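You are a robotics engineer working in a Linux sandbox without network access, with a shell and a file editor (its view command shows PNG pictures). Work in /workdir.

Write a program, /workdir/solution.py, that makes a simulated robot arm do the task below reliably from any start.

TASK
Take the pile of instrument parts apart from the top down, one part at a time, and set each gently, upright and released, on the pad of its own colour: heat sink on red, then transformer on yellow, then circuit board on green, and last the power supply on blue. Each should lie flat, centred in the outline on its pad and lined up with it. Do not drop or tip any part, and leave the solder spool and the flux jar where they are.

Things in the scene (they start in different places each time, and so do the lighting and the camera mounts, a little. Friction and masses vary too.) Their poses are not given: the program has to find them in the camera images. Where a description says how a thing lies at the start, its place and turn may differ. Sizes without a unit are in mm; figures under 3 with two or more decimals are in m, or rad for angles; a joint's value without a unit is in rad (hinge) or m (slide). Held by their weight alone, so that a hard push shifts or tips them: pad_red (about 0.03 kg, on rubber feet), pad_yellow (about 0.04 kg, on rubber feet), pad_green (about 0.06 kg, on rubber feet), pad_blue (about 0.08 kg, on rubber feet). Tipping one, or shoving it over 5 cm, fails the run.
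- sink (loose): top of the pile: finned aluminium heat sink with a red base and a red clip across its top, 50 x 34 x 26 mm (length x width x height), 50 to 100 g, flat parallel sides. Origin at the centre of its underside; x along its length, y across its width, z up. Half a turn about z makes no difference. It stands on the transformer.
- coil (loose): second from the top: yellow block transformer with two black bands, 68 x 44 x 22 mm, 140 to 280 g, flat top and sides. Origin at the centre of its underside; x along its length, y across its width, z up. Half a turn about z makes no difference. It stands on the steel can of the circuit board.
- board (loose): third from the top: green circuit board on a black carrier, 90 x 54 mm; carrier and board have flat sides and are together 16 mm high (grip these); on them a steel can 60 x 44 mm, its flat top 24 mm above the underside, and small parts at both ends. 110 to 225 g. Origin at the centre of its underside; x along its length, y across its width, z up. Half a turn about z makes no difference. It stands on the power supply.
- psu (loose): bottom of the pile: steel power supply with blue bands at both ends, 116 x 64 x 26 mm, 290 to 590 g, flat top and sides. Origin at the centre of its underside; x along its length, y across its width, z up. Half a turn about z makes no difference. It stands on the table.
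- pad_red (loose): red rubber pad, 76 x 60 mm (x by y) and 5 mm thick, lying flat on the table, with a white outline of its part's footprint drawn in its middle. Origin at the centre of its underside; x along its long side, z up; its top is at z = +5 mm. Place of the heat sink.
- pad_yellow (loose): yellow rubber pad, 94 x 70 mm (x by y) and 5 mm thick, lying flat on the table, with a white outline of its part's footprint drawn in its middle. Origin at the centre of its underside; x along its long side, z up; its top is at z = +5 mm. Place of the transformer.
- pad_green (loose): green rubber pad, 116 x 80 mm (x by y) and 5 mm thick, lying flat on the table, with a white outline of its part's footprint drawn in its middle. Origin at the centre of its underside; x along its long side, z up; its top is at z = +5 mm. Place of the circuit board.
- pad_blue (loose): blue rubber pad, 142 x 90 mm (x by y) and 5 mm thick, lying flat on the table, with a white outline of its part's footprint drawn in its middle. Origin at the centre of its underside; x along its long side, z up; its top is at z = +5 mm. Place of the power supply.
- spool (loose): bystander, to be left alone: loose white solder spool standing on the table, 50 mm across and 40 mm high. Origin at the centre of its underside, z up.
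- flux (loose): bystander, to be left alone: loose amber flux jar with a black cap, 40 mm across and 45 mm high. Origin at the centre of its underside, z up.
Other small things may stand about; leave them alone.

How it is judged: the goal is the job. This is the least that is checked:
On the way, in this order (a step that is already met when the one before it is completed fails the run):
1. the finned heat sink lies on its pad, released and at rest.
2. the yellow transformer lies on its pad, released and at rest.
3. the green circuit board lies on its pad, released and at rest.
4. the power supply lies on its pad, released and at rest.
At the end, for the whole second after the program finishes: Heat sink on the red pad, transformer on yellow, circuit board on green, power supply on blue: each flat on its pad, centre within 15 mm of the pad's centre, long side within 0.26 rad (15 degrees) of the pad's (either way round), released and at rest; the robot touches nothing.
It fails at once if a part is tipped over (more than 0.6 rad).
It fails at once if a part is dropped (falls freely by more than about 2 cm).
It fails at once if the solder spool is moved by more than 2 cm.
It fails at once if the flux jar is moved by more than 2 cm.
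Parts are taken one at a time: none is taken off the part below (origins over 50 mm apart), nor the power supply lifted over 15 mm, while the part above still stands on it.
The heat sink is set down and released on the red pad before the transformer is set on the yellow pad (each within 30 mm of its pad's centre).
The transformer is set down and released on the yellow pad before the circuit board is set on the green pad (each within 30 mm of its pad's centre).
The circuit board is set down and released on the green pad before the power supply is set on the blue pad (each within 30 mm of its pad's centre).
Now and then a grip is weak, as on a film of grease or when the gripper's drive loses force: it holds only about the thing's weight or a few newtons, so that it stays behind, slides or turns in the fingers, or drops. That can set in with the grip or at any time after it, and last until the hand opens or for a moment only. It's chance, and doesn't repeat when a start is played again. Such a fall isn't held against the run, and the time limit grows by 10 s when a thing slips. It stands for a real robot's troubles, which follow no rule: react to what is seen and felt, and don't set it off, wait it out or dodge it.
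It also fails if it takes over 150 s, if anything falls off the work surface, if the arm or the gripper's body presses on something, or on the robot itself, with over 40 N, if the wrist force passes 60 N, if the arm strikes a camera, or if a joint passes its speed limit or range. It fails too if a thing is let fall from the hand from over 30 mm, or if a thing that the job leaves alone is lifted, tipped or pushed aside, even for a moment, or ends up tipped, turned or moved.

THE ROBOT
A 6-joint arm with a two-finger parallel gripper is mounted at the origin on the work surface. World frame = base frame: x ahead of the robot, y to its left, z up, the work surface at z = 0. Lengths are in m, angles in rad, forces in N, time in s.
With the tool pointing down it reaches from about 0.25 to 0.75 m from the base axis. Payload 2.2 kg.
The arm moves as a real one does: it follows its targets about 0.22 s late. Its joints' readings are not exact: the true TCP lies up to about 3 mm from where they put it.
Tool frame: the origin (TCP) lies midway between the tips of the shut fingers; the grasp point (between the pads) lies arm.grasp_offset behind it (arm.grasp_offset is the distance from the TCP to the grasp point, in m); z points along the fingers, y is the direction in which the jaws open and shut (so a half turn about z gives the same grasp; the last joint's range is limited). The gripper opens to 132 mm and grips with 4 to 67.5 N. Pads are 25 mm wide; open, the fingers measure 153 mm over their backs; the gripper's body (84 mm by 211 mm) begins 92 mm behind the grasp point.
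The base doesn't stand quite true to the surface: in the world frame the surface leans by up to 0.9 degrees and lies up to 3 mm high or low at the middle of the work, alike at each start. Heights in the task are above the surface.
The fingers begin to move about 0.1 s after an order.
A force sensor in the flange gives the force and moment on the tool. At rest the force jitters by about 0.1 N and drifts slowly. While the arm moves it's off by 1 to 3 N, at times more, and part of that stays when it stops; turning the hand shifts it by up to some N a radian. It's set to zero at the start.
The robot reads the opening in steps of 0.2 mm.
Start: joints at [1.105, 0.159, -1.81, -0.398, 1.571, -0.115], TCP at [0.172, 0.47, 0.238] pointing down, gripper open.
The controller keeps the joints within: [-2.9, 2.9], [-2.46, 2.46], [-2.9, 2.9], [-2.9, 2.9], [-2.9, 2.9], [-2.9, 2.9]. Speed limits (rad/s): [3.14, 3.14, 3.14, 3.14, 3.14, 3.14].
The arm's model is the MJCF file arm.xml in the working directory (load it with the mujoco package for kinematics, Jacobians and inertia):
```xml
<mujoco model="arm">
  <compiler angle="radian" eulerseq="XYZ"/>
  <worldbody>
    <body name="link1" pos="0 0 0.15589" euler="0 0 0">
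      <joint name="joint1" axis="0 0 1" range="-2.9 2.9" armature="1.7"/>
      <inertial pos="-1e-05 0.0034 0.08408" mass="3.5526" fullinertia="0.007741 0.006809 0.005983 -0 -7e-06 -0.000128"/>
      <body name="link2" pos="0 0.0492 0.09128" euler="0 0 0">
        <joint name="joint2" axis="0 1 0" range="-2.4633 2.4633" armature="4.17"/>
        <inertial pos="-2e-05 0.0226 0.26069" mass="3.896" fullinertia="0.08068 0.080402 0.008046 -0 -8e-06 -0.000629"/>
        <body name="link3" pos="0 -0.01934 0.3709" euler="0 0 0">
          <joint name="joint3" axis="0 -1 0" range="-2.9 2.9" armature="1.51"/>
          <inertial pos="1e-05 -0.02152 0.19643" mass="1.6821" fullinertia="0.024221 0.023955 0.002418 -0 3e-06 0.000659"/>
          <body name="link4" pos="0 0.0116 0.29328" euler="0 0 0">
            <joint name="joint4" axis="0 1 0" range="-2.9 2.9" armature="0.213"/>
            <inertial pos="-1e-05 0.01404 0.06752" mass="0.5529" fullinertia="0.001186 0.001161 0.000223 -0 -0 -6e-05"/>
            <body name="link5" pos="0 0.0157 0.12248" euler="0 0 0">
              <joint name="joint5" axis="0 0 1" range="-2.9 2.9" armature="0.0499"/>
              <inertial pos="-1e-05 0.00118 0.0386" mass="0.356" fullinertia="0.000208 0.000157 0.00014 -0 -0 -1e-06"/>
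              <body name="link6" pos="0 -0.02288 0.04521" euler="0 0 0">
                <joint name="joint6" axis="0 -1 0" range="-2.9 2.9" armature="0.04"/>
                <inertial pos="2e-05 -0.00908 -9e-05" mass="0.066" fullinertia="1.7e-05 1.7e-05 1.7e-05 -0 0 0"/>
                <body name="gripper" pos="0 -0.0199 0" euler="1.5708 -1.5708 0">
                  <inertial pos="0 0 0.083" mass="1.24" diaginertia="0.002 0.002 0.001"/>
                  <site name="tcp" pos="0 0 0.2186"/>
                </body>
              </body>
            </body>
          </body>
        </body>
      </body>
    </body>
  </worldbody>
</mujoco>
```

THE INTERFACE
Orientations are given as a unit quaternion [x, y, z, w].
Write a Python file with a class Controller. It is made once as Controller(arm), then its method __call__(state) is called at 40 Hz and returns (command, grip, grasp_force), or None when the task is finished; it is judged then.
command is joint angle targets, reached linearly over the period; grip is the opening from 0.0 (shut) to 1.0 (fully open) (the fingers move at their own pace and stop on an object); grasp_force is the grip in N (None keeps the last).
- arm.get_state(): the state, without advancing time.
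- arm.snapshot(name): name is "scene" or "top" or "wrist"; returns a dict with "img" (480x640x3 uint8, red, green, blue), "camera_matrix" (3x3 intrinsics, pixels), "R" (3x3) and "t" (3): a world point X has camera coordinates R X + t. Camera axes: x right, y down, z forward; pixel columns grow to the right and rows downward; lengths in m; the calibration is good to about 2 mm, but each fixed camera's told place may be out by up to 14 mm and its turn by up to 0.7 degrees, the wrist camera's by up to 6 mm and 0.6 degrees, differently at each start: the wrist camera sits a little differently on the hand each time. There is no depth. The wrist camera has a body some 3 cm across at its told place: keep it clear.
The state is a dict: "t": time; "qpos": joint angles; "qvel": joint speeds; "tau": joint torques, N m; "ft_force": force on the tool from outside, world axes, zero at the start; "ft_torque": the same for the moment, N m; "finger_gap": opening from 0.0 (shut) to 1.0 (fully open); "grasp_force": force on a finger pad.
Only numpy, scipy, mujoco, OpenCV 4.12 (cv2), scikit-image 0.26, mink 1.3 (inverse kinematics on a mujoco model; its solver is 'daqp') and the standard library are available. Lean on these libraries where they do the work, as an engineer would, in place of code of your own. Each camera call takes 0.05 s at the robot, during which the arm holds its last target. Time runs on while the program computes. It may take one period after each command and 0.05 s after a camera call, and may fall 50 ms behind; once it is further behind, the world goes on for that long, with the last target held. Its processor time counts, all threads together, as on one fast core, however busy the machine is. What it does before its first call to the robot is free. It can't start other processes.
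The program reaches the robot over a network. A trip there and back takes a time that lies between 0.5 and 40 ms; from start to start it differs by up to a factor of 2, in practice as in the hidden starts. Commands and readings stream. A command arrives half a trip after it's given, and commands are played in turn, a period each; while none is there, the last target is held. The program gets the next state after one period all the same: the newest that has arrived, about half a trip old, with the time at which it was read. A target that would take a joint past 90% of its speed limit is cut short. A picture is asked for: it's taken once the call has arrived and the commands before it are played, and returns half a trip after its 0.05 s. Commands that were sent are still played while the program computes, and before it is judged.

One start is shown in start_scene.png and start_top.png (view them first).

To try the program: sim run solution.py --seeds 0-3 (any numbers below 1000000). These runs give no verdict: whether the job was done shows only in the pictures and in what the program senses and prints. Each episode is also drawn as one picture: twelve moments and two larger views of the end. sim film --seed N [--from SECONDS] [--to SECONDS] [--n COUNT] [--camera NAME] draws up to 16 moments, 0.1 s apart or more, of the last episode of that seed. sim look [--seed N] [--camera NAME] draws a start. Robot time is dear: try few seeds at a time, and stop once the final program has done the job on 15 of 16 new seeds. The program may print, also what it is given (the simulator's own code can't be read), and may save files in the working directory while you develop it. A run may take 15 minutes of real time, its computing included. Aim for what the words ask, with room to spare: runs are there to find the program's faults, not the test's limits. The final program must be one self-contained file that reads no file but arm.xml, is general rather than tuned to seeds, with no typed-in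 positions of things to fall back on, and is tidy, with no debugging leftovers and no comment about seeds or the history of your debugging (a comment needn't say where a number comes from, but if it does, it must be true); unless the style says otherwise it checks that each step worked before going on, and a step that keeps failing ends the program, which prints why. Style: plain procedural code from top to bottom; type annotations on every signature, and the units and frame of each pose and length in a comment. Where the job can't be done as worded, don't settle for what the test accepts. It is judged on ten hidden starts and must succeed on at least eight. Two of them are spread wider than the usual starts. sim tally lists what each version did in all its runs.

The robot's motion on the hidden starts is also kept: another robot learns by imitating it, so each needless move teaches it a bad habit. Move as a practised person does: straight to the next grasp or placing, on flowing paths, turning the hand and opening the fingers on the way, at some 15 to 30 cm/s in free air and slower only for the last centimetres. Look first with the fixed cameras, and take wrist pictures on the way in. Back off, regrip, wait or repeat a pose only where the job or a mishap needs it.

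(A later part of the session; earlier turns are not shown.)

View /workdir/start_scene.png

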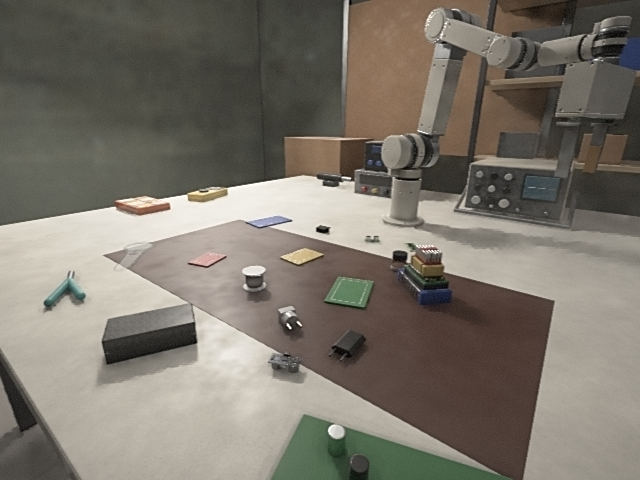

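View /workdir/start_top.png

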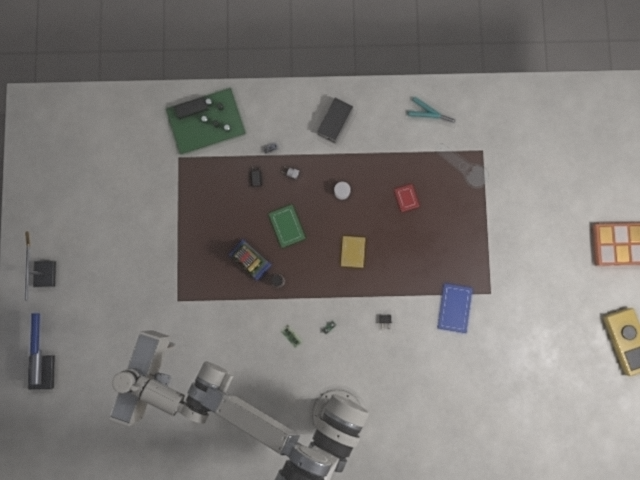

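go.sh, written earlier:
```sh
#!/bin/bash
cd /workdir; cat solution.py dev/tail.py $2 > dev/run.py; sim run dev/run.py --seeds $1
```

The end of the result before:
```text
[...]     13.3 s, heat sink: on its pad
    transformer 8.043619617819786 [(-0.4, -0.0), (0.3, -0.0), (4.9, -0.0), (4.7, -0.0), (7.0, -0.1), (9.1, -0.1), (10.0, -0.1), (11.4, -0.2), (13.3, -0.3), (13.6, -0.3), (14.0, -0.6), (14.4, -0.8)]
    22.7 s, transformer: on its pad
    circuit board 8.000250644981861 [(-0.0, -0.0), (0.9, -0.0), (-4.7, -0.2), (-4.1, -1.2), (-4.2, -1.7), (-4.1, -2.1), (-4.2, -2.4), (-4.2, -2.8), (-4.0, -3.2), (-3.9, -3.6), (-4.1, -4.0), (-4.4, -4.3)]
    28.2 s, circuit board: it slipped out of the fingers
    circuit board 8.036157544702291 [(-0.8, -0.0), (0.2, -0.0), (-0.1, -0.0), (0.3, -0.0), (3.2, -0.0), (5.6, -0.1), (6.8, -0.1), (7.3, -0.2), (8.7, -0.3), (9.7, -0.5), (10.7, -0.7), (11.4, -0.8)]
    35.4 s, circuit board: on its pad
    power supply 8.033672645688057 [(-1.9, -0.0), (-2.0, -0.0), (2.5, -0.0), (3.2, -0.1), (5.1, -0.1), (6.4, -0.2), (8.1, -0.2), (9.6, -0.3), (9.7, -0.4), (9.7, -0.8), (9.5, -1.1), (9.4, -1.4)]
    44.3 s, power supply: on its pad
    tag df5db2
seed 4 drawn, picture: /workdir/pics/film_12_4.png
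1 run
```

```bash
cd /workdir; sed -i 's/0.006, 20.0, PSU_EDGES/0.006, 17.0, PSU_EDGES/' solution.py; cat > dev/inj_drop.py <<'E'
import random as _r
_S=dict(part=None,t0=None,done=set(),delay=0)
_rng=_r.SystemRandom()
def inject(R,r):
    if R.held is None: _S['t0']=None; return r
    if R.held.name in _S['done']: return r
    if _S['t0'] is None: _S['t0']=R.clock; _S['delay']=_rng.uniform(0.55,1.5)
    dt=R.clock-_S['t0']-_S['delay']
    if dt>0:
        if dt>0.2: _S['done'].add(R.held.name); print('injected drop',R.held.name,round(R.state['t'],2),round(_S['delay'],2))
        return r[0],(R.held.size[1]+0.003)/FULL_OPENING,r[2]
    return r
E
dev/go.sh 5 dev/inj_drop.py
```

```text
seed 5: ran (43.62 s, 0.54 s of it while the program computed)
  peaks (forces smoothed over 0.04 s; joint_speed as a share of its limit): {'wrist_N': 31.24, 'joint_speed': 0.25}
  printed:
    injected drop heat sink 6.44 1.33
    6.7 s, heat sink: it slipped out of the fingers
    12.5 s, heat sink: on its pad
    injected drop transformer 18.16 1.32
    18.6 s, transformer: it lies askew on its pad
    20.0 s, transformer: on its pad
    injected drop circuit board 23.55 0.88
    23.8 s, circuit board: it slipped out of the fingers
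    29.9 s, circuit board: on its pad
    injected drop power supply 34.98 1.39
    35.2 s, power supply: it slipped out of the fingers
    41.3 s, power supply: on its pad
    tag 3f7a22
seed 5 drawn, picture: /workdir/pics/film_13_5.png
1 run
```

```bash
cd /workdir; python dev/sm.py 3f7a22; python dev/an.py 3f7a22 1 >/dev/null; python dev/lg.py 3f7a22 6.2 9.6 4;  python dev/lg.py 3f7a22 17.9 18.8 2
```

View /tmp/m.png

```text
== 3f7a22
  3.8 p2  pile   sup 0.56 at [ 514.8 -353.4   -0.   -27.1] rel [ 4.8 -1.  -0.  -0.3 -0. ] dbt [0.1 0.2 0.1] cpu 56
  3.8 p2  sink   sup 0.88 at [ 514.8 -350.8   71.6  -28.9] rel [-1.3  2.3 -0.4 -1.8  0. ] dbt [0.1 0.2 1. ] cpu 20
  7.7 p3  sink   sup 0.31 at [527.3  -2.9  72.1 -22.6] rel [ -6.4 -11.8   0.1 -22.6   0. ] dbt [0.8 0.3 2.6] cpu 154
  7.7 p3  sink   sup 0.97 at [510.5   4.9   2.1 -21.9] rel [-23.2  -4.    0.1 -21.9  -0. ] dbt [0.6 0.3 1.9] cpu 155
  7.7 p4  sink   sup 0.96 at [510.6   4.9   2.3 -22.1] rel [ 0.1 -0.   0.2 -0.2  0. ] dbt [0.4 0.1 1.3] cpu 20
 10.7 p5  sink   sup 0.78 at [534.5 154.3  98.3 -23. ] rel [ 0.4 -0.1 -1.2 -0.   0. ] dbt [0.3 0.1 0.9] cpu 12
 10.7 p5  sink   sup 0.78 at [533.1 154.8  96.5 -23. ] rel [-1.  -0.1 -3.1  0.   1.9] dbt [1.2 0.1 1.6] cpu 12
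 10.7 p5  padr   sup 1.00 at [548.3 280.1   1.1 -23.3] rel [-4.1  2.   1.1 -0.2  0. ] dbt [0.4 0.5 1.2] cpu 12
 12.3     stay [548.8 280.   14.6 -23.3  -0. ] felt 2.7 peak 3.9
 12.5 p6  sink   sup 0.85 at [549.1 279.7   6.7 -23.2] rel [ 0.7 -0.1 -1.1  0.  -0. ] dbt [0.3 0.1 0.8] cpu 16
 15.5 p7  coil   sup 0.99 at [ 515.2 -352.6   50.4  -28.4] rel [-0.   0.9  0.4 -1.3 -0. ] dbt [0.1 0.3 0.7] cpu 15
 17.4 p8  coil   sup 0.78 at [ 588.  -278.2   82.1   -7.2] rel [ 0.9 -0.   0.2  0.  -0. ] dbt [0.3 0.1 0.7] cpu 20
 17.4 p8  coil   sup 0.77 at [ 588.7 -278.3   83.1   -7.2] rel [ 1.6 -0.   1.2  0.  -1.1] dbt [0.4 0.1 0.8] cpu 12
 17.4 p8  pady   sup 1.00 at [ 670.1 -187.6    0.6   17.1] rel [ 1.2 -0.1  0.6 -0.1  0. ] dbt [0.2 0.2 0.6] cpu 16
 18.3     stay [ 672.9 -188.7   26.8   17.    -0.3] felt 39.0 peak 39.2
 18.6 p9  coil   sup 0.39 at [ 676.8 -182.    19.5   14.1] rel [ 6.2  5.3 -1.5 -2.9 -0. ] dbt [0.4 0.3 1.3] cpu 12
 20.0 p10 coil   sup 0.44 at [ 682.5 -188.2   52.4   17.9] rel [ 5.7 -6.3  2.4 17.9 -0. ] dbt [0.5 0.3 1.5] cpu 188
 20.0 p10 coil   sup 0.66 at [ 673.7 -186.2    4.3   19.2] rel [-3.2 -4.2  2.3 19.2  0.1] dbt [0.5 0.4 1.7] cpu 136
 21.4 p11 board  sup 0.95 at [ 514.5 -350.6   25.9  -23.1] rel [-1.6  2.4 -0.1  4.1 -0. ] dbt [0.3 0.1 0.7] cpu 20
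 25.0 p12 board  sup 0.35 at [ 492.5 -202.1   16.1  -16.1] rel [ -7.4 -50.3  -9.9 -16.1   0.2] dbt [0.4 0.5 2.3] cpu 200
 25.0 p12 board  sup 1.00 at [ 490.7 -204.     0.3  -16. ] rel [ -9.2 -52.3  -1.7 -16.    0.1] dbt [0.3 0.3 1.2] cpu 188
 25.6 p13 board  sup 1.00 at [ 490.9 -204.     0.1  -16. ] rel [ 0.2  0.1 -0.2 -0.   0. ] dbt [0.2 0.2 0.8] cpu 24
 28.3 p14 board  sup 0.93 at [484.6  -7.5  69.9 -15.2] rel [ 1.  -0.1 -0.   0.   0. ] dbt [0.2 0.1 0.7] cpu 11
 28.3 p14 board  sup 0.96 at [483.5  -7.2  70.1 -15.2] rel [-0.1 -0.1  0.2  0.   2.5] dbt [0.6 0.1 0.7] cpu 15
 28.3 p14 padg   sup 1.00 at [481.2 113.4   1.7 -14.3] rel [ 0.3 -0.4  1.7 -0.1 -0. ] dbt [0.2 0.5 1. ] cpu 20
 29.8     stay [481.9 113.3  10.1 -14.3  -0. ] felt 3.9 peak 6.8
 29.9 p15 board  sup 0.62 at [482.9 112.9   5.8 -14.3] rel [ 1.5 -0.1  0.4  0.1  0. ] dbt [0.2 0.1 0.9] cpu 20
 32.2 p16 psu    sup 0.96 at [ 515.1 -353.4    0.   -27. ] rel [0.2 0.2 0.  0.1 0. ] dbt [0.1 0.2 0.5] cpu 24
 36.5 p17 psu    sup 0.99 at [ 441.4 -117.9    0.9  -22.5] rel [  1.6 -44.9  -1.1 -22.5   0.1] dbt [0.3 0.3 0.8] cpu 566
 36.9 p18 psu    sup 0.96 at [ 441.6 -117.9    0.9  -22.6] rel [ 0.1  0.1 -0.  -0.1  0. ] dbt [0.2 0.2 0.7] cpu 24
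 40.0 p19 psu    sup 0.43 at [373.4 164.8  70.  -22.9] rel [ 1.3 -0.1 -1.2 -0.   0. ] dbt [0.2 0.1 1. ] cpu 12
 40.0 p19 psu    sup 0.55 at [370.  166.2  74.3 -22.9] rel [-2.4 -0.   3.1 -0.   7.1] dbt [1.  0.1 1.6] cpu 11
 40.0 p19 padb   sup 1.00 at [347.6 286.3   0.1 -24. ] rel [ 0.1  3.5  0.1 -1.6  0. ] dbt [0.5 0.9 1.7] cpu 26
 41.1     stay [351.7 283.7  13.5 -24.2  -7.1] felt 4.6 peak 13.6
 41.3 p20 psu    sup 0.71 at [351.1 284.5   6.5 -24. ] rel [ 1.8  0.5 -3.   0.2  0. ] dbt [0.2 0.1 0.6] cpu 24
6.217 [530.9 -77.6 106.  -26.3] [ 527.4 -118.7  104.9  -26.9] open 0 gap 33.9 gf 10.0 [ 3.7 -3.1 -0.5] [-24.  -30.7 -18.3]
6.317 [532.5 -50.7 106.  -26.1] [529.  -91.9 104.9 -26.7] open 0 gap 33.9 gf 10.0 [ 3.1 -2.2 -1.8] [-20.4 -29.1 -17.4]
6.417 [534.1 -23.7 106.  -25.8] [530.7 -65.  105.  -26.4] open 0 gap 36.0 gf 0.0 [ 5.6 -2.9 -0.7] [-18.6 -29.  -18.4]
6.517 [535.6   3.2 106.  -25.6] [532.4 -38.2 105.2 -26.2] open 0 gap 36.8 gf 0.0 [ 5.5 -3.8 -1.2] [-21.2 -29.4 -17.2]
6.617 [537.2  30.2 106.  -25.3] [533.6 -11.3 105.1 -25.9] open 0 gap 34.9 gf 0.0 [ 5.8 -1.9 -0.8] [-22.  -31.6 -17.6]
6.717 [538.8  56.7 106.  -25.1] [533.6  15.6 105.  -25.7] open 48 gap 13.1 gf 0.0 [ 3.2 -3.4  1.2] [-21.1 -24.4 -16.7]
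6.817 [539.8  74.1 106.  -24.9] [536.1  42.1 107.5 -25.4] open 48 gap 1.6 gf 0.0 [ 4.5 -2.4 -0.1] [-16.7 -30.  -17. ]
6.917 [540.   77.3 106.  -24.9] [537.6  63.2 108.4 -25.1] open 48 gap 19.1 gf 0.0 [ 4.8 -1.4 -0.7] [ -6.6 -30.8 -17.6]
7.017 [540.   77.3 106.1 -24.9] [538.2  73.1 108.  -24.9] open 48 gap 42.3 gf 0.0 [ 5.3 -2.1 -0.4] [-13.2 -27.4 -16. ]
7.117 [539.8  75.  108.5 -24.9] [538.8  75.6 107.2 -24.9] open 48 gap 47.3 gf 0.0 [ 4.4 -3.2 -0.2] [-18.5 -28.7 -17.4]
7.217 [538.8  64.6 115.7 -24.9] [538.7  75.6 107.1 -24.9] open 48 gap 47.9 gf 0.0 [ 4.8 -3.4  0.2] [-20.3 -30.4 -17.2]
7.317 [537.   44.8 124.5 -24.9] [536.6  71.5 108.3 -24.6] open 48 gap 48.1 gf 0.0 [ 4.5 -0.7 -0.5] [ -4.8 -28.  -17. ]
7.417 [535.1  24.1 129.2 -24.9] [536.4  56.1 117.1 -24.5] open 48 gap 48.1 gf 0.0 [ 4.  -2.8  1. ] [-11.2 -28.8 -17.2]
7.517 [534.   12.2 130.  -24.9] [537.2  36.3 125.7 -24.7] open 48 gap 48.1 gf 0.0 [ 4.6 -2.8  0.9] [-24.  -28.7 -17.2]
7.617 [533.7   9.  130.  -24.9] [537.9  20.8 130.2 -24.8] open 48 gap 48.1 gf 0.0 [ 4.8 -5.1  0.2] [-28.8 -31.  -17.5]
7.917 [533.5   8.9 129.7 -24.9] [534.4   9.7 130.  -24.9] open 48 gap 48.1 gf 0.0 [ 5.1 -2.7 -0.3] [-19.2 -27.3 -16.4]
8.017 [529.5   8.2 122.5 -24.4] [533.8   9.4 129.7 -24.8] open 48 gap 48.1 gf 0.0 [ 5.8 -1.9  0.7] [-17.7 -34.7 -18.2]
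8.117 [519.5   6.4 102.8 -23.2] [531.    8.8 126.6 -24.5] open 48 gap 48.1 gf 0.0 [ 5.7 -3.6  0.4] [-16.4 -30.1 -16. ]
8.217 [511.9   5.1  81.1 -22.3] [525.6   7.3 115.4 -23.6] open 48 gap 48.1 gf 0.0 [ 5.1 -3.   0.1] [-20.  -30.8 -16.9]
8.317 [510.6   4.9  64.  -22.1] [516.8   6.   94.6 -22.7] open 48 gap 48.1 gf 0.0 [ 4.7 -2.9 -0.1] [-18.5 -21.9 -17.3]
8.417 [510.6   4.9  48.  -22.1] [512.6   5.3  75.9 -22.3] open 48 gap 48.1 gf 0.0 [ 4.4 -2.4 -1.5] [-18.4 -24.8 -16.8]
8.517 [510.6   4.9  32.3 -22.1] [512.1   5.1  60.  -22.2] open 48 gap 48.1 gf 0.0 [ 3.8 -2.1 -0.4] [-17.3 -29.2 -17.5]
8.617 [510.6   4.9  19.3 -22.1] [511.9   5.   44.2 -22.1] open 48 gap 48.1 gf 0.0 [ 4.7 -0.5  0.1] [-17.1 -27.6 -16.5]
8.717 [510.6   4.9  11.4 -22.1] [511.4   5.   29.8 -22.1] open 48 gap 48.1 gf 0.0 [ 6.5 -3.2 -0.3] [-17.6 -27.5 -16.6]
8.817 [510.6   4.9   8.6 -22.1] [511.    5.   19.4 -22.1] open 48 gap 48.1 gf 0.0 [ 4.6 -2.4  0.2] [-16.6 -25.9 -15.8]
8.917 [510.6   4.9   8.3 -22.1] [510.9   4.9  13.4 -22.1] open 48 gap 48.1 gf 0.0 [ 4.8 -2.4 -0.2] [-19.2 -27.6 -16.5]
9.017 [510.6   4.9   8.3 -22.1] [510.9   4.9  10.7 -22.1] open 0 gap 48.1 gf 0.0 [ 4.3 -2.5  0. ] [-17.1 -26.4 -15.6]
9.117 [510.6   4.9   8.3 -22.1] [511.    4.9   9.8 -22.1] open 0 gap 48.1 gf 0.0 [ 4.7 -2.1  0.8] [-15.  -28.6 -17. ]
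9.217 [510.6   4.9   8.3 -22.1] [510.9   4.9   9.2 -22.1] open 0 gap 36.6 gf 0.0 [ 4.8 -2.5  0.2] [-15.3 -29.4 -16.9]
9.317 [510.6   4.9   9.3 -22.1] [511.1   4.9   9.2 -22.1] open 0 gap 33.9 gf 10.0 [ 4.  -2.3  3.6] [-13.6 -11.9 -16.1]
9.417 [510.6   4.9  15.6 -22.1] [511.1   4.9   9.2 -22.1] open 0 gap 33.9 gf 10.0 [ 4.7 -2.4  4.1] [-14.3 -14.  -16.9]
9.517 [510.6   4.9  28.4 -22.1] [509.2   5.1   9.8 -22.1] open 0 gap 33.9 gf 10.0 [ 4.8 -3.1 -2.1] [-18.9 -29.8 -17.3]
17.908 [ 668.6 -189.5   62.8   16.5] [ 658.9 -203.1   82.9   13.2] open 0 gap 43.8 gf 14.0 [ 4.4 -1.4 -1.4] [ -1.4 -29.8  -6.3]
17.958 [ 669.9 -188.1   55.4   16.9] [ 662.6 -198.2   78.2   14.4] open 0 gap 43.8 gf 14.0 [ 3.9 -0.9 -2.4] [ -0.8 -31.7  -6. ]
18.008 [ 670.4 -187.5   47.5   17.1] [ 664.8 -194.1   71.5   15.4] open 0 gap 43.8 gf 14.0 [ 3.7  0.1 -1.1] [  2.1 -22.4  -6.3]
18.058 [ 670.6 -187.4   39.6   17.1] [ 666.8 -191.3   63.8   16. ] open 0 gap 43.8 gf 14.0 [ 4.4  0.4 -1.3] [ -0.6 -23.8  -4.5]
18.108 [ 670.6 -187.4   32.3   17.1] [ 668.3 -189.6   55.8   16.5] open 0 gap 45.0 gf 0.0 [4.5 0.6 0.4] [ -1.8 -19.9  -5.3]
18.158 [ 670.6 -187.4   26.    17.1] [ 669.9 -189.    48.4   16.7] open 0 gap 46.2 gf 0.0 [ 2.6 -0.7  1. ] [ -2.8 -17.6  -4.9]
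18.208 [ 670.6 -187.4   20.9   17.1] [ 671.2 -188.9   41.4   16.9] open 0 gap 46.8 gf 0.0 [ 2.4 -1.2  0.3] [ -6.5 -17.4  -4.1]
18.258 [ 670.6 -187.4   17.2   17.1] [ 672.2 -188.9   35.1   16.9] open 0 gap 46.8 gf 0.0 [ 2.5 -0.  -0.3] [ -5.  -21.7  -5.7]
18.308 [ 670.6 -187.4   14.9   17.1] [ 672.8 -189.    29.4   17. ] open 0 gap 47.0 gf 0.0 [2.3 0.  0. ] [ -4.8 -22.6  -6.8]
18.358 [ 672.9 -188.7   26.8   17.1] [ 674.7 -188.6   26.9   17.1] open 58 gap 40.9 gf 18.5 [-1.3  6.2 37.7] [223.3 140.    0.7]
18.408 [ 672.9 -188.7   26.8   17.1] [ 677.4 -188.5   27.1   17.1] open 58 gap 29.6 gf 15.3 [-1.1  6.  31.5] [198.6  99.   -1.4]
18.458 [ 672.9 -188.7   26.8   17.1] [ 678.  -187.9   27.1   17.2] open 58 gap 16.6 gf 14.5 [ 0.1  7.3 28.9] [189.7  64.7  -3.4]
18.508 [ 672.9 -188.7   26.8   17.1] [ 678.  -189.5   27.3   17.2] open 58 gap 22.6 gf 6.9 [ 5.1 -8.4 13.9] [-117.3  -47.8   -8. ]
18.558 [ 672.9 -188.7   26.8   17.1] [ 677.7 -189.3   27.3   17.2] open 58 gap 33.9 gf 7.8 [ 5.1 -4.3 15.7] [-74.8 -39.3  -6.5]
18.608 [ 672.9 -188.7   26.8   17.1] [ 677.5 -189.1   27.2   17.2] open 58 gap 47.0 gf 6.6 [ 3.3 -2.4 15.2] [-5.8 -4.2 -3.2]
18.733 [ 672.9 -188.7   26.8   17.1] [ 675.6 -187.7   25.7   17.2] open 58 gap 57.3 gf 4.0 [5.2 1.3 8.8] [ 72.6 -55.  -10.7]
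18.783 [ 672.9 -188.7   26.8   17.1] [ 675.2 -187.6   25.4   17.2] open 58 gap 57.7 gf 3.9 [5.2 1.6 8.3] [ 72.1 -50.3 -10.5]
```

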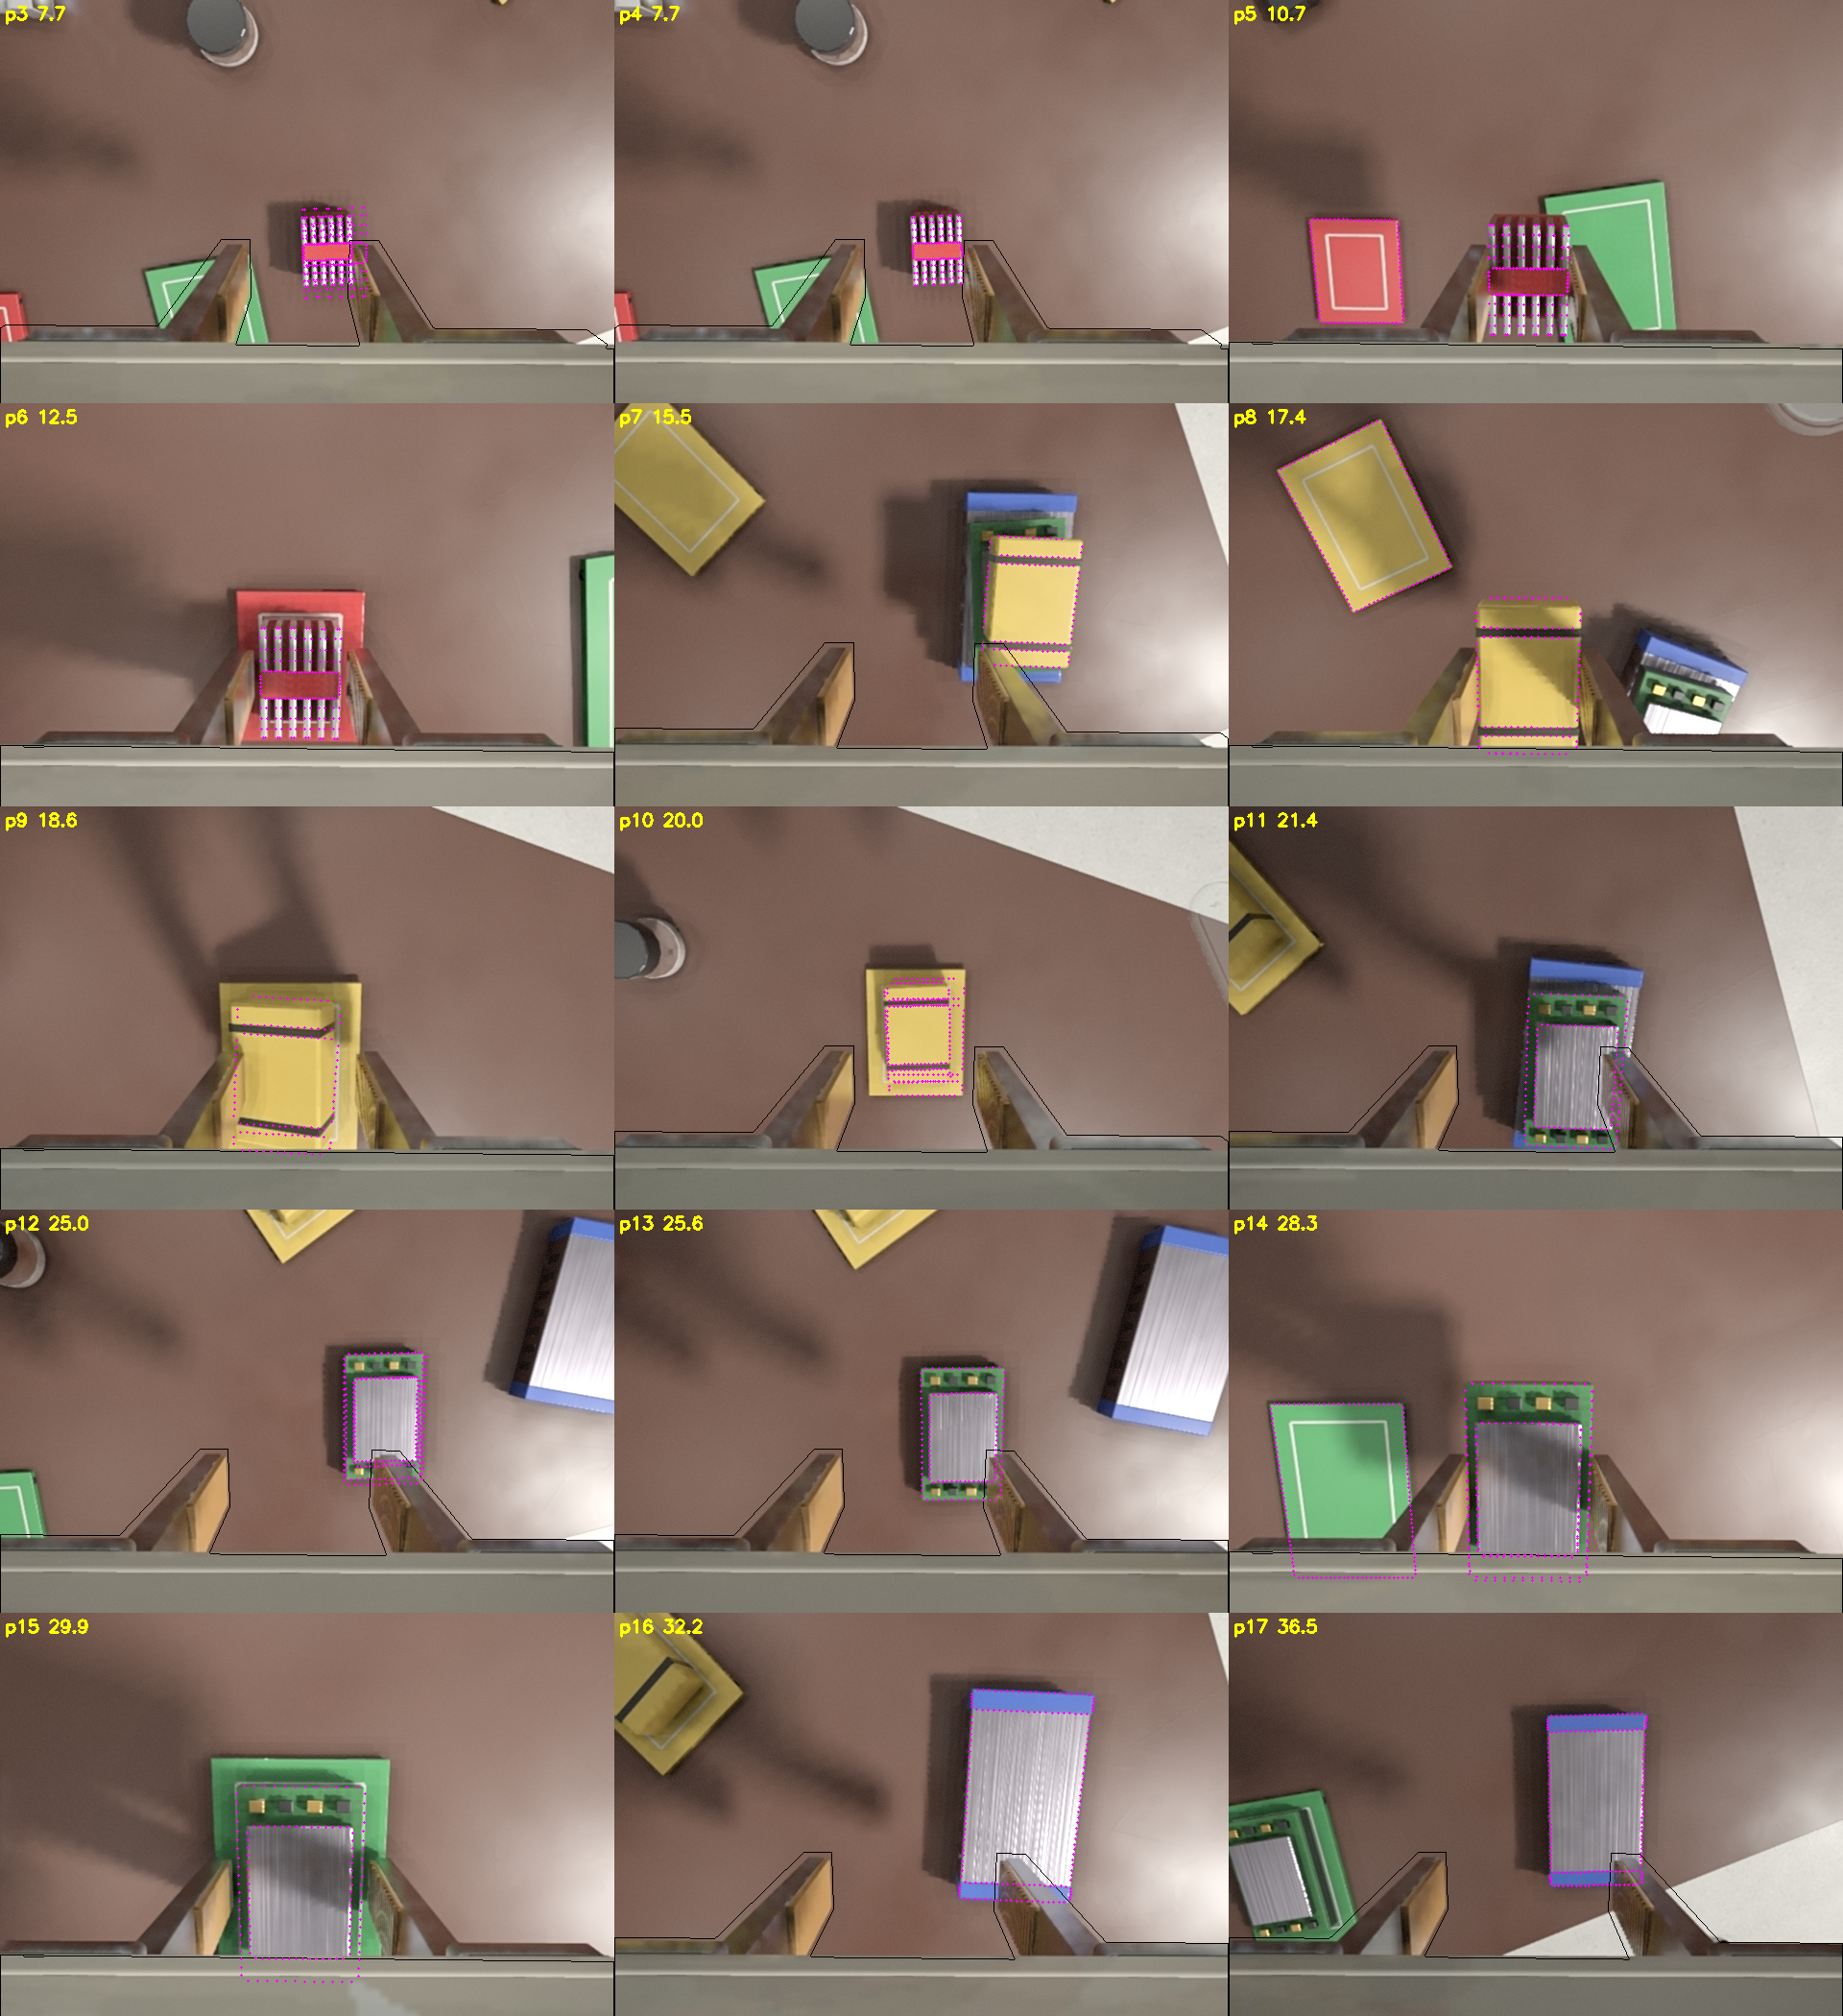

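```bash
cd /workdir; python - <<'E'
import sys; sys.path.insert(0,'dev'); from ed import Ed
e=Ed()
e.rep("slid.support + 0.12","slid.support + 0.25")
e.rep("    grip: float                       # N\n","    grip: float                       # N\n    least_gap: float                  # fingers any closer than this (m) have lost it\n")
e.between("PARTS = (","PAD_EDGES",'''PARTS = (
    Part("heat sink", (0.050, 0.034, 0.026), 0.072, 0.006, 10.0, 0.030, SINK_EDGES,
         RED, (0.076, 0.060)),
    Part("transformer", (0.068, 0.044, 0.022), 0.050, 0.005, 14.0, 0.040, COIL_EDGES,
         YELLOW, (0.094, 0.070)),
    Part("circuit board", (0.090, 0.054, 0.024), 0.026, 0.004, 14.0, 0.041, BOARD_EDGES,
         GREEN, (0.116, 0.080)),
    Part("power supply", (0.116, 0.064, 0.026), 0.0, 0.006, 17.0, 0.060, PSU_EDGES,
         BLUE, (0.142, 0.090)),
)
''')
e.rep("robot.held.size[1] - 0.013","robot.held.least_gap")
e.rep('''    """Replace the plan by a smooth stop within ramp (s)."""''','''    """Replace the plan by a smooth stop within ramp (s); a descent ends at once."""''')
e.rep("    robot.origin = here - rate * ramp / 2\n","    if rate[2] < 0:\n        here[2], rate[2] = hand_pose(robot)[2, 3], 0\n    robot.origin = here - rate * ramp / 2\n")
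e.rep("contrast_scores(view, edges, poses, 0.003)","contrast_scores(view, sparse, poses, 0.003)")
e.rep("    poses = guess @ pose_grid(spread, step)\n","    poses, sparse = guess @ pose_grid(spread, step), edges[::max(len(edges) // 70, 1)]\n")
e.rep("((0.13, 0.06), (0.2, 0.14))","((obstacle_top(index) + part.size[2] + HEADROOM, 0.06), (0.2, 0.14))")
e.save()
E
OMP_NUM_THREADS=1 python dev/t_top2.py | tr '\n' ' '; dev/go.sh 10-17 | tee /tmp/o.txt | grep -v "on its pad\|drawn"; python dev/sm.py $(awk '/tag/{print $2}' /tmp/o.txt) | cut -c1-125 > /tmp/sm.txt; awk '/==/||/stay/||($5<0.65)' /tmp/sm.txt
```

```text
_10 True [(0.75, 7)] _11 True [(0.85, 3)] _12 True [(0.69, 5)] _13 True [(0.56, 13)] _14 True [(0.73, 7)] _15 True [(0.73, 5)] _16 True [(0.77, 8)] _17 True [(0.73, 5)] _18 True [(0.65, 6)] _19 True [(0.63, 3)] _20 True [(0.68, 6)] _21 True [(0.67, 6)] _22 True [(0.74, 5)] _23 True [(0.55, 11), (0.56, 46)] _24 True [(0.68, 4)] _25 True [(0.7, 8)] _26 True [(0.68, 8)] _27 True [(0.52, 13), (0.53, 41), (0.19, 26), (0.53, 39), (0.53, 28), (0.52, 26)] _28 True [(0.8, 3)] _29 True [(0.74, 3)] _30 True [(0.79, 3)] _31 True [(0.52, 1), (0.18, 31), (0.15, 35), (0.51, 35), (0.52, 34), (0.51, 36)] _32 True [(0.59, 9)] _33 True [(0.69, 6)] seed 10: ran (30.87 s, 0.23 s of it while the program computed)
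  peaks (forces smoothed over 0.04 s; joint_speed as a share of its limit): {'wrist_N': 6.21, 'joint_speed': 0.29}
  printed:
    16.9 s, circuit board: it slipped out of the fingers
    tag d912dc
seed 11: ran (28.36 s, 0.21 s of it while the program computed)
  peaks (forces smoothed over 0.04 s; joint_speed as a share of its limit): {'wrist_N': 5.36, 'joint_speed': 0.36}
  printed:
    tag dcc347
seed 12: ran (28.1 s, 0.26 s of it while the program computed)
  peaks (forces smoothed over 0.04 s; joint_speed as a share of its limit): {'wrist_N': 6.48, 'joint_speed': 0.49}
  printed:
    tag 6ab270
seed 13: ran (35.18 s, 0.21 s of it while the program computed)
  peaks (forces smoothed over 0.04 s; joint_speed as a share of its limit): {'wrist_N': 6.75, 'joint_speed': 0.28}
  printed:
    5.4 s, heat sink: it slipped out of the fingers
    tag 9c8043
seed 14: ran (27.69 s, 0.13 s of it while the program computed)
  peaks (forces smoothed over 0.04 s; joint_speed as a share of its limit): {'wrist_N': 6.79, 'joint_speed': 0.51}
  printed:
    tag fd4932
seed 15: ran (30.93 s, 0.11 s of it while the program computed)
  peaks (forces smoothed over 0.04 s; joint_speed as a share of its limit): {'wrist_N': 4.91, 'joint_speed': 0.51}
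  printed:
    tag cfc515
seed 16: ran (26.92 s, 0.11 s of it while the program computed)
  peaks (forces smoothed over 0.04 s; joint_speed as a share of its limit): {'wrist_N': 5.59, 'joint_speed': 0.51}
  printed:
    tag db303d
seed 17: ran (30.29 s, 0.17 s of it while the program computed)
  peaks (forces smoothed over 0.04 s; joint_speed as a share of its limit): {'wrist_N': 6.1, 'joint_speed': 0.4}
  printed:
    14.7 s, circuit board: it slipped out of the fingers
    17.2 s, circuit board: it slipped out of the fingers
    tag 8c787e
8 run
== d912dc
  3.9 p3  padr   sup 0.14 at [384.6 288.9  -0.   20.5] rel [-0.  -2.6 -0.  -0.1  0. ] dbt [16.   1.2  2. ] cpu 16
  5.6     stay [388.4 289.4  11.7  20.6  -0. ] felt 4.1 peak 6.8
 12.1     stay [ 502.8 -347.    11.8   22.1   -0. ] felt 3.5 peak 5.6
 12.3 p8  coil   sup 0.60 at [ 503.4 -348.2    6.1   22.3] rel [ 0.6 -1.3  0.1  0.2  0. ] dbt [0.3 0.3 0.7] cpu 16
 17.7 p10 board  sup 0.43 at [569.7 298.8   1.9  15.4] rel [-2.1 -2.4 -0.1 15.4 -0.1] dbt [0.5 0.2 1.8] cpu 211
 21.6     stay [588.6  78.1   9.7  -8.7  -0. ] felt 2.5 peak 5.2
 28.4     stay [ 644.2 -263.    13.3   17.3   -0. ] felt 2.8 peak 4.8
== dcc347
  1.9 p2  pile   sup 0.61 at [470.8 227.6   0.  -25.9] rel [21.5  6.2  0.  -1.1 -0. ] dbt [0.1 0.3 0.1] cpu 28
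  1.9 p2  sink   sup 0.53 at [470.6 229.3  71.8 -29.3] rel [-0.9  1.5 -0.2 -3.5  0. ] dbt [0.2 0.2 1.2] cpu 16
  3.9 p3  sink   sup 0.35 at [509.8 126.3  96.8 -13.6] rel [-1.3 -0.  -1.9 -0.  -0. ] dbt [0.5 0.1 1.2] cpu 16
  3.9 p3  sink   sup 0.41 at [513.9 125.3 102.5 -13.6] rel [ 2.9 -0.   3.8 -0.  -4.4] dbt [2.4 0.1 3.4] cpu 15
  5.6     stay [554.7  15.3  12.1   1.9  -0.1] felt 3.4 peak 6.4
  9.9 p6  coil   sup 0.63 at [497.  -11.4  66.1   1.3] rel [ -7.2  -0.  -11.7  -0.    9.3] dbt [0.3 0.1 0.8] cpu 8
 11.4     stay [ 521.8 -133.3    9.8   14.2   -0. ] felt 3.4 peak 6.7
 17.4 p9  board  sup 0.35 at [ 414.9 -296.3   71.7   -3.7] rel [ 0.3 -0.1 -0.5 -0.  -0. ] dbt [0.3 0.1 0.8] cpu 16
 17.4 p9  board  sup 0.46 at [ 417.7 -296.4   75.9   -3.7] rel [ 3.1 -0.   3.7  0.  -3. ] dbt [0.9 0.1 1.3] cpu 16
 18.8     stay [ 401.1 -420.2    9.4   -0.    -0. ] felt 3.4 peak 6.5
 24.3 p12 psu    sup 0.47 at [527.3 208.7  77.8 -22. ] rel [ 1.7 -0.   6.4  0.   0. ] dbt [0.2 0.1 1. ] cpu 16
 24.3 p12 psu    sup 0.47 at [527.1 208.8  78.  -22. ] rel [ 1.4 -0.   6.6 -0.   0.5] dbt [0.9 0.1 1.1] cpu 12
 25.8     stay [648.2 150.5   9.3 -19.7  -0. ] felt 3.0 peak 4.5
== 6ab270
  2.5 p2  pile   sup 0.53 at [470.1  85.1   0.   79.1] rel [-15.2  -0.3   0.   -0.5   0. ] dbt [0.2 0.3 0.1] cpu 32
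  6.9     stay [ 545.4 -363.4   12.8  -16.7   -0. ] felt 2.9 peak 4.2
 13.2     stay [461.9 289.2  11.4  -3.1  -0. ] felt 3.5 peak 5.8
 19.1     stay [647.8 202.7  10.    1.5  -0.1] felt 2.8 peak 4.8
 25.6     stay [ 587.5 -151.4   12.3  -20.4   -0.1] felt 2.6 peak 5.5
== 9c8043
  3.8 p2  pile   sup 0.48 at [ 408.8 -395.7    0.    -9.4] rel [-25.9 -17.5   0.   -1.4  -0. ] dbt [0.2 0.3 0.1] cpu 31
  6.3 p3  sink   sup 0.33 at [ 388.6 -380.8    3.1   -7.5] rel [-25.3  -1.6   1.1  -7.5   0. ] dbt [0.9 0.4 2.6] cpu 68
 10.4     stay [547.9 -71.3  11.1  -0.8  -0. ] felt 2.9 peak 4.7
 18.1     stay [628.7 331.8  11.2  -5.4  -0.1] felt 2.9 peak 5.0
 18.2 p9  coil   sup 0.61 at [628.4 331.1   5.4  -5.7] rel [ 0.4 -0.8 -0.1 -0.2  0. ] dbt [0.3 0.2 0.7] cpu 12
 25.2     stay [ 598.8 -325.3    9.7   15.4   -0.1] felt 3.1 peak 5.4
 32.7     stay [350.9 409.5  12.  -26.3  -0. ] felt 2.5 peak 6.2
== fd4932
  2.7 p2  pile   sup 0.54 at [610.1  92.5   0.   91.1] rel [-14.8  -1.7   0.   -1.2   0. ] dbt [0.2 0.3 0.1] cpu 24
  6.8     stay [376.9 393.6  12.6 -10.6  -0. ] felt 2.5 peak 5.0
 13.0     stay [ 627.1 -171.2   11.9   -0.1   -0.1] felt 3.6 peak 5.1
 18.8     stay [438.4 101.   10.1 -23.   -0.1] felt 5.2 peak 9.0
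 23.7 p12 psu    sup 0.61 at [ 539.3 -281.2   72.7  -12.3] rel [-1.4 -0.1  0.4 -0.   0. ] dbt [0.2 0.1 0.7] cpu 8
 23.7 p12 psu    sup 0.61 at [ 540.8 -281.6   71.6  -12.3] rel [ 0.2 -0.1 -0.8 -0.  -1.2] dbt [0.7 0.1 0.9] cpu 8
 25.2     stay [ 521.6 -399.6   12.8   10.8   -0.1] felt 3.2 peak 5.0
== cfc515
  2.8 p2  pile   sup 0.37 at [514.4 -31.2   0.  -80.8] rel [12.   1.5 -0.  -0.9  0. ] dbt [0.2 0.3 0.1] cpu 32
  6.7     stay [490.2 195.4  12.6  21.7  -0. ] felt 3.6 peak 5.7
 12.7     stay [ 573.4 -208.3   11.1   19.7   -0.1] felt 2.9 peak 4.8
 12.9 p8  coil   sup 0.62 at [ 576.2 -207.9    6.2   19.6] rel [ 2.9 -0.6  0.7 -0.1  0. ] dbt [0.3 0.3 0.7] cpu 13
 19.0     stay [625.8 261.9  11.6  16.4  -0. ] felt 2.7 peak 3.6
 25.6     stay [ 557.6 -358.3   15.7   -8.1   -0.1] felt 3.2 peak 5.0
 28.5     stay [ 554.  -358.5   13.2   -7.1   -0.1] felt 2.6 peak 3.0
== db303d
  6.6     stay [409.9 251.   12.2 -11.8  -0. ] felt 3.5 peak 5.9
 11.8     stay [601.6 240.1  11.8  24.7  -0.1] felt 3.5 peak 6.3
 11.9 p7  coil   sup 0.62 at [602.  239.7   6.   24.9] rel [ 0.6 -0.5  0.   0.2  0. ] dbt [0.3 0.3 0.7] cpu 12
 17.2     stay [ 527.5 -264.5   10.4    9.8   -0.1] felt 2.7 peak 4.5
 24.4     stay [ 364.3 -276.3   12.4   17.8   -0. ] felt 3.0 peak 7.3
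== 8c787e
  5.9     stay [ 633.2 -130.3   12.8  -16.9   -0. ] felt 2.5 peak 4.4
 11.5     stay [439.9 314.1  11.9 -24.1  -0. ] felt 3.4 peak 6.9
 15.5 p10 board  sup 0.29 at [508.9  78.    3.  -51.9] rel [  6.6  10.7   1.  -51.9   0.1] dbt [0.5 0.3 1.8] cpu 143
 18.0 p12 board  sup 0.42 at [489.6  62.2   2.2 -46.6] rel [ -9.4  -5.    0.2 -46.6  -0.1] dbt [0.4 0.4 1.7] cpu 92
 21.6     stay [672.5 177.7   9.6   5.   -0. ] felt 3.4 peak 3.8
 27.8     stay [ 369.4 -327.3   13.2    5.7   -0. ] felt 4.4 peak 7.7
```

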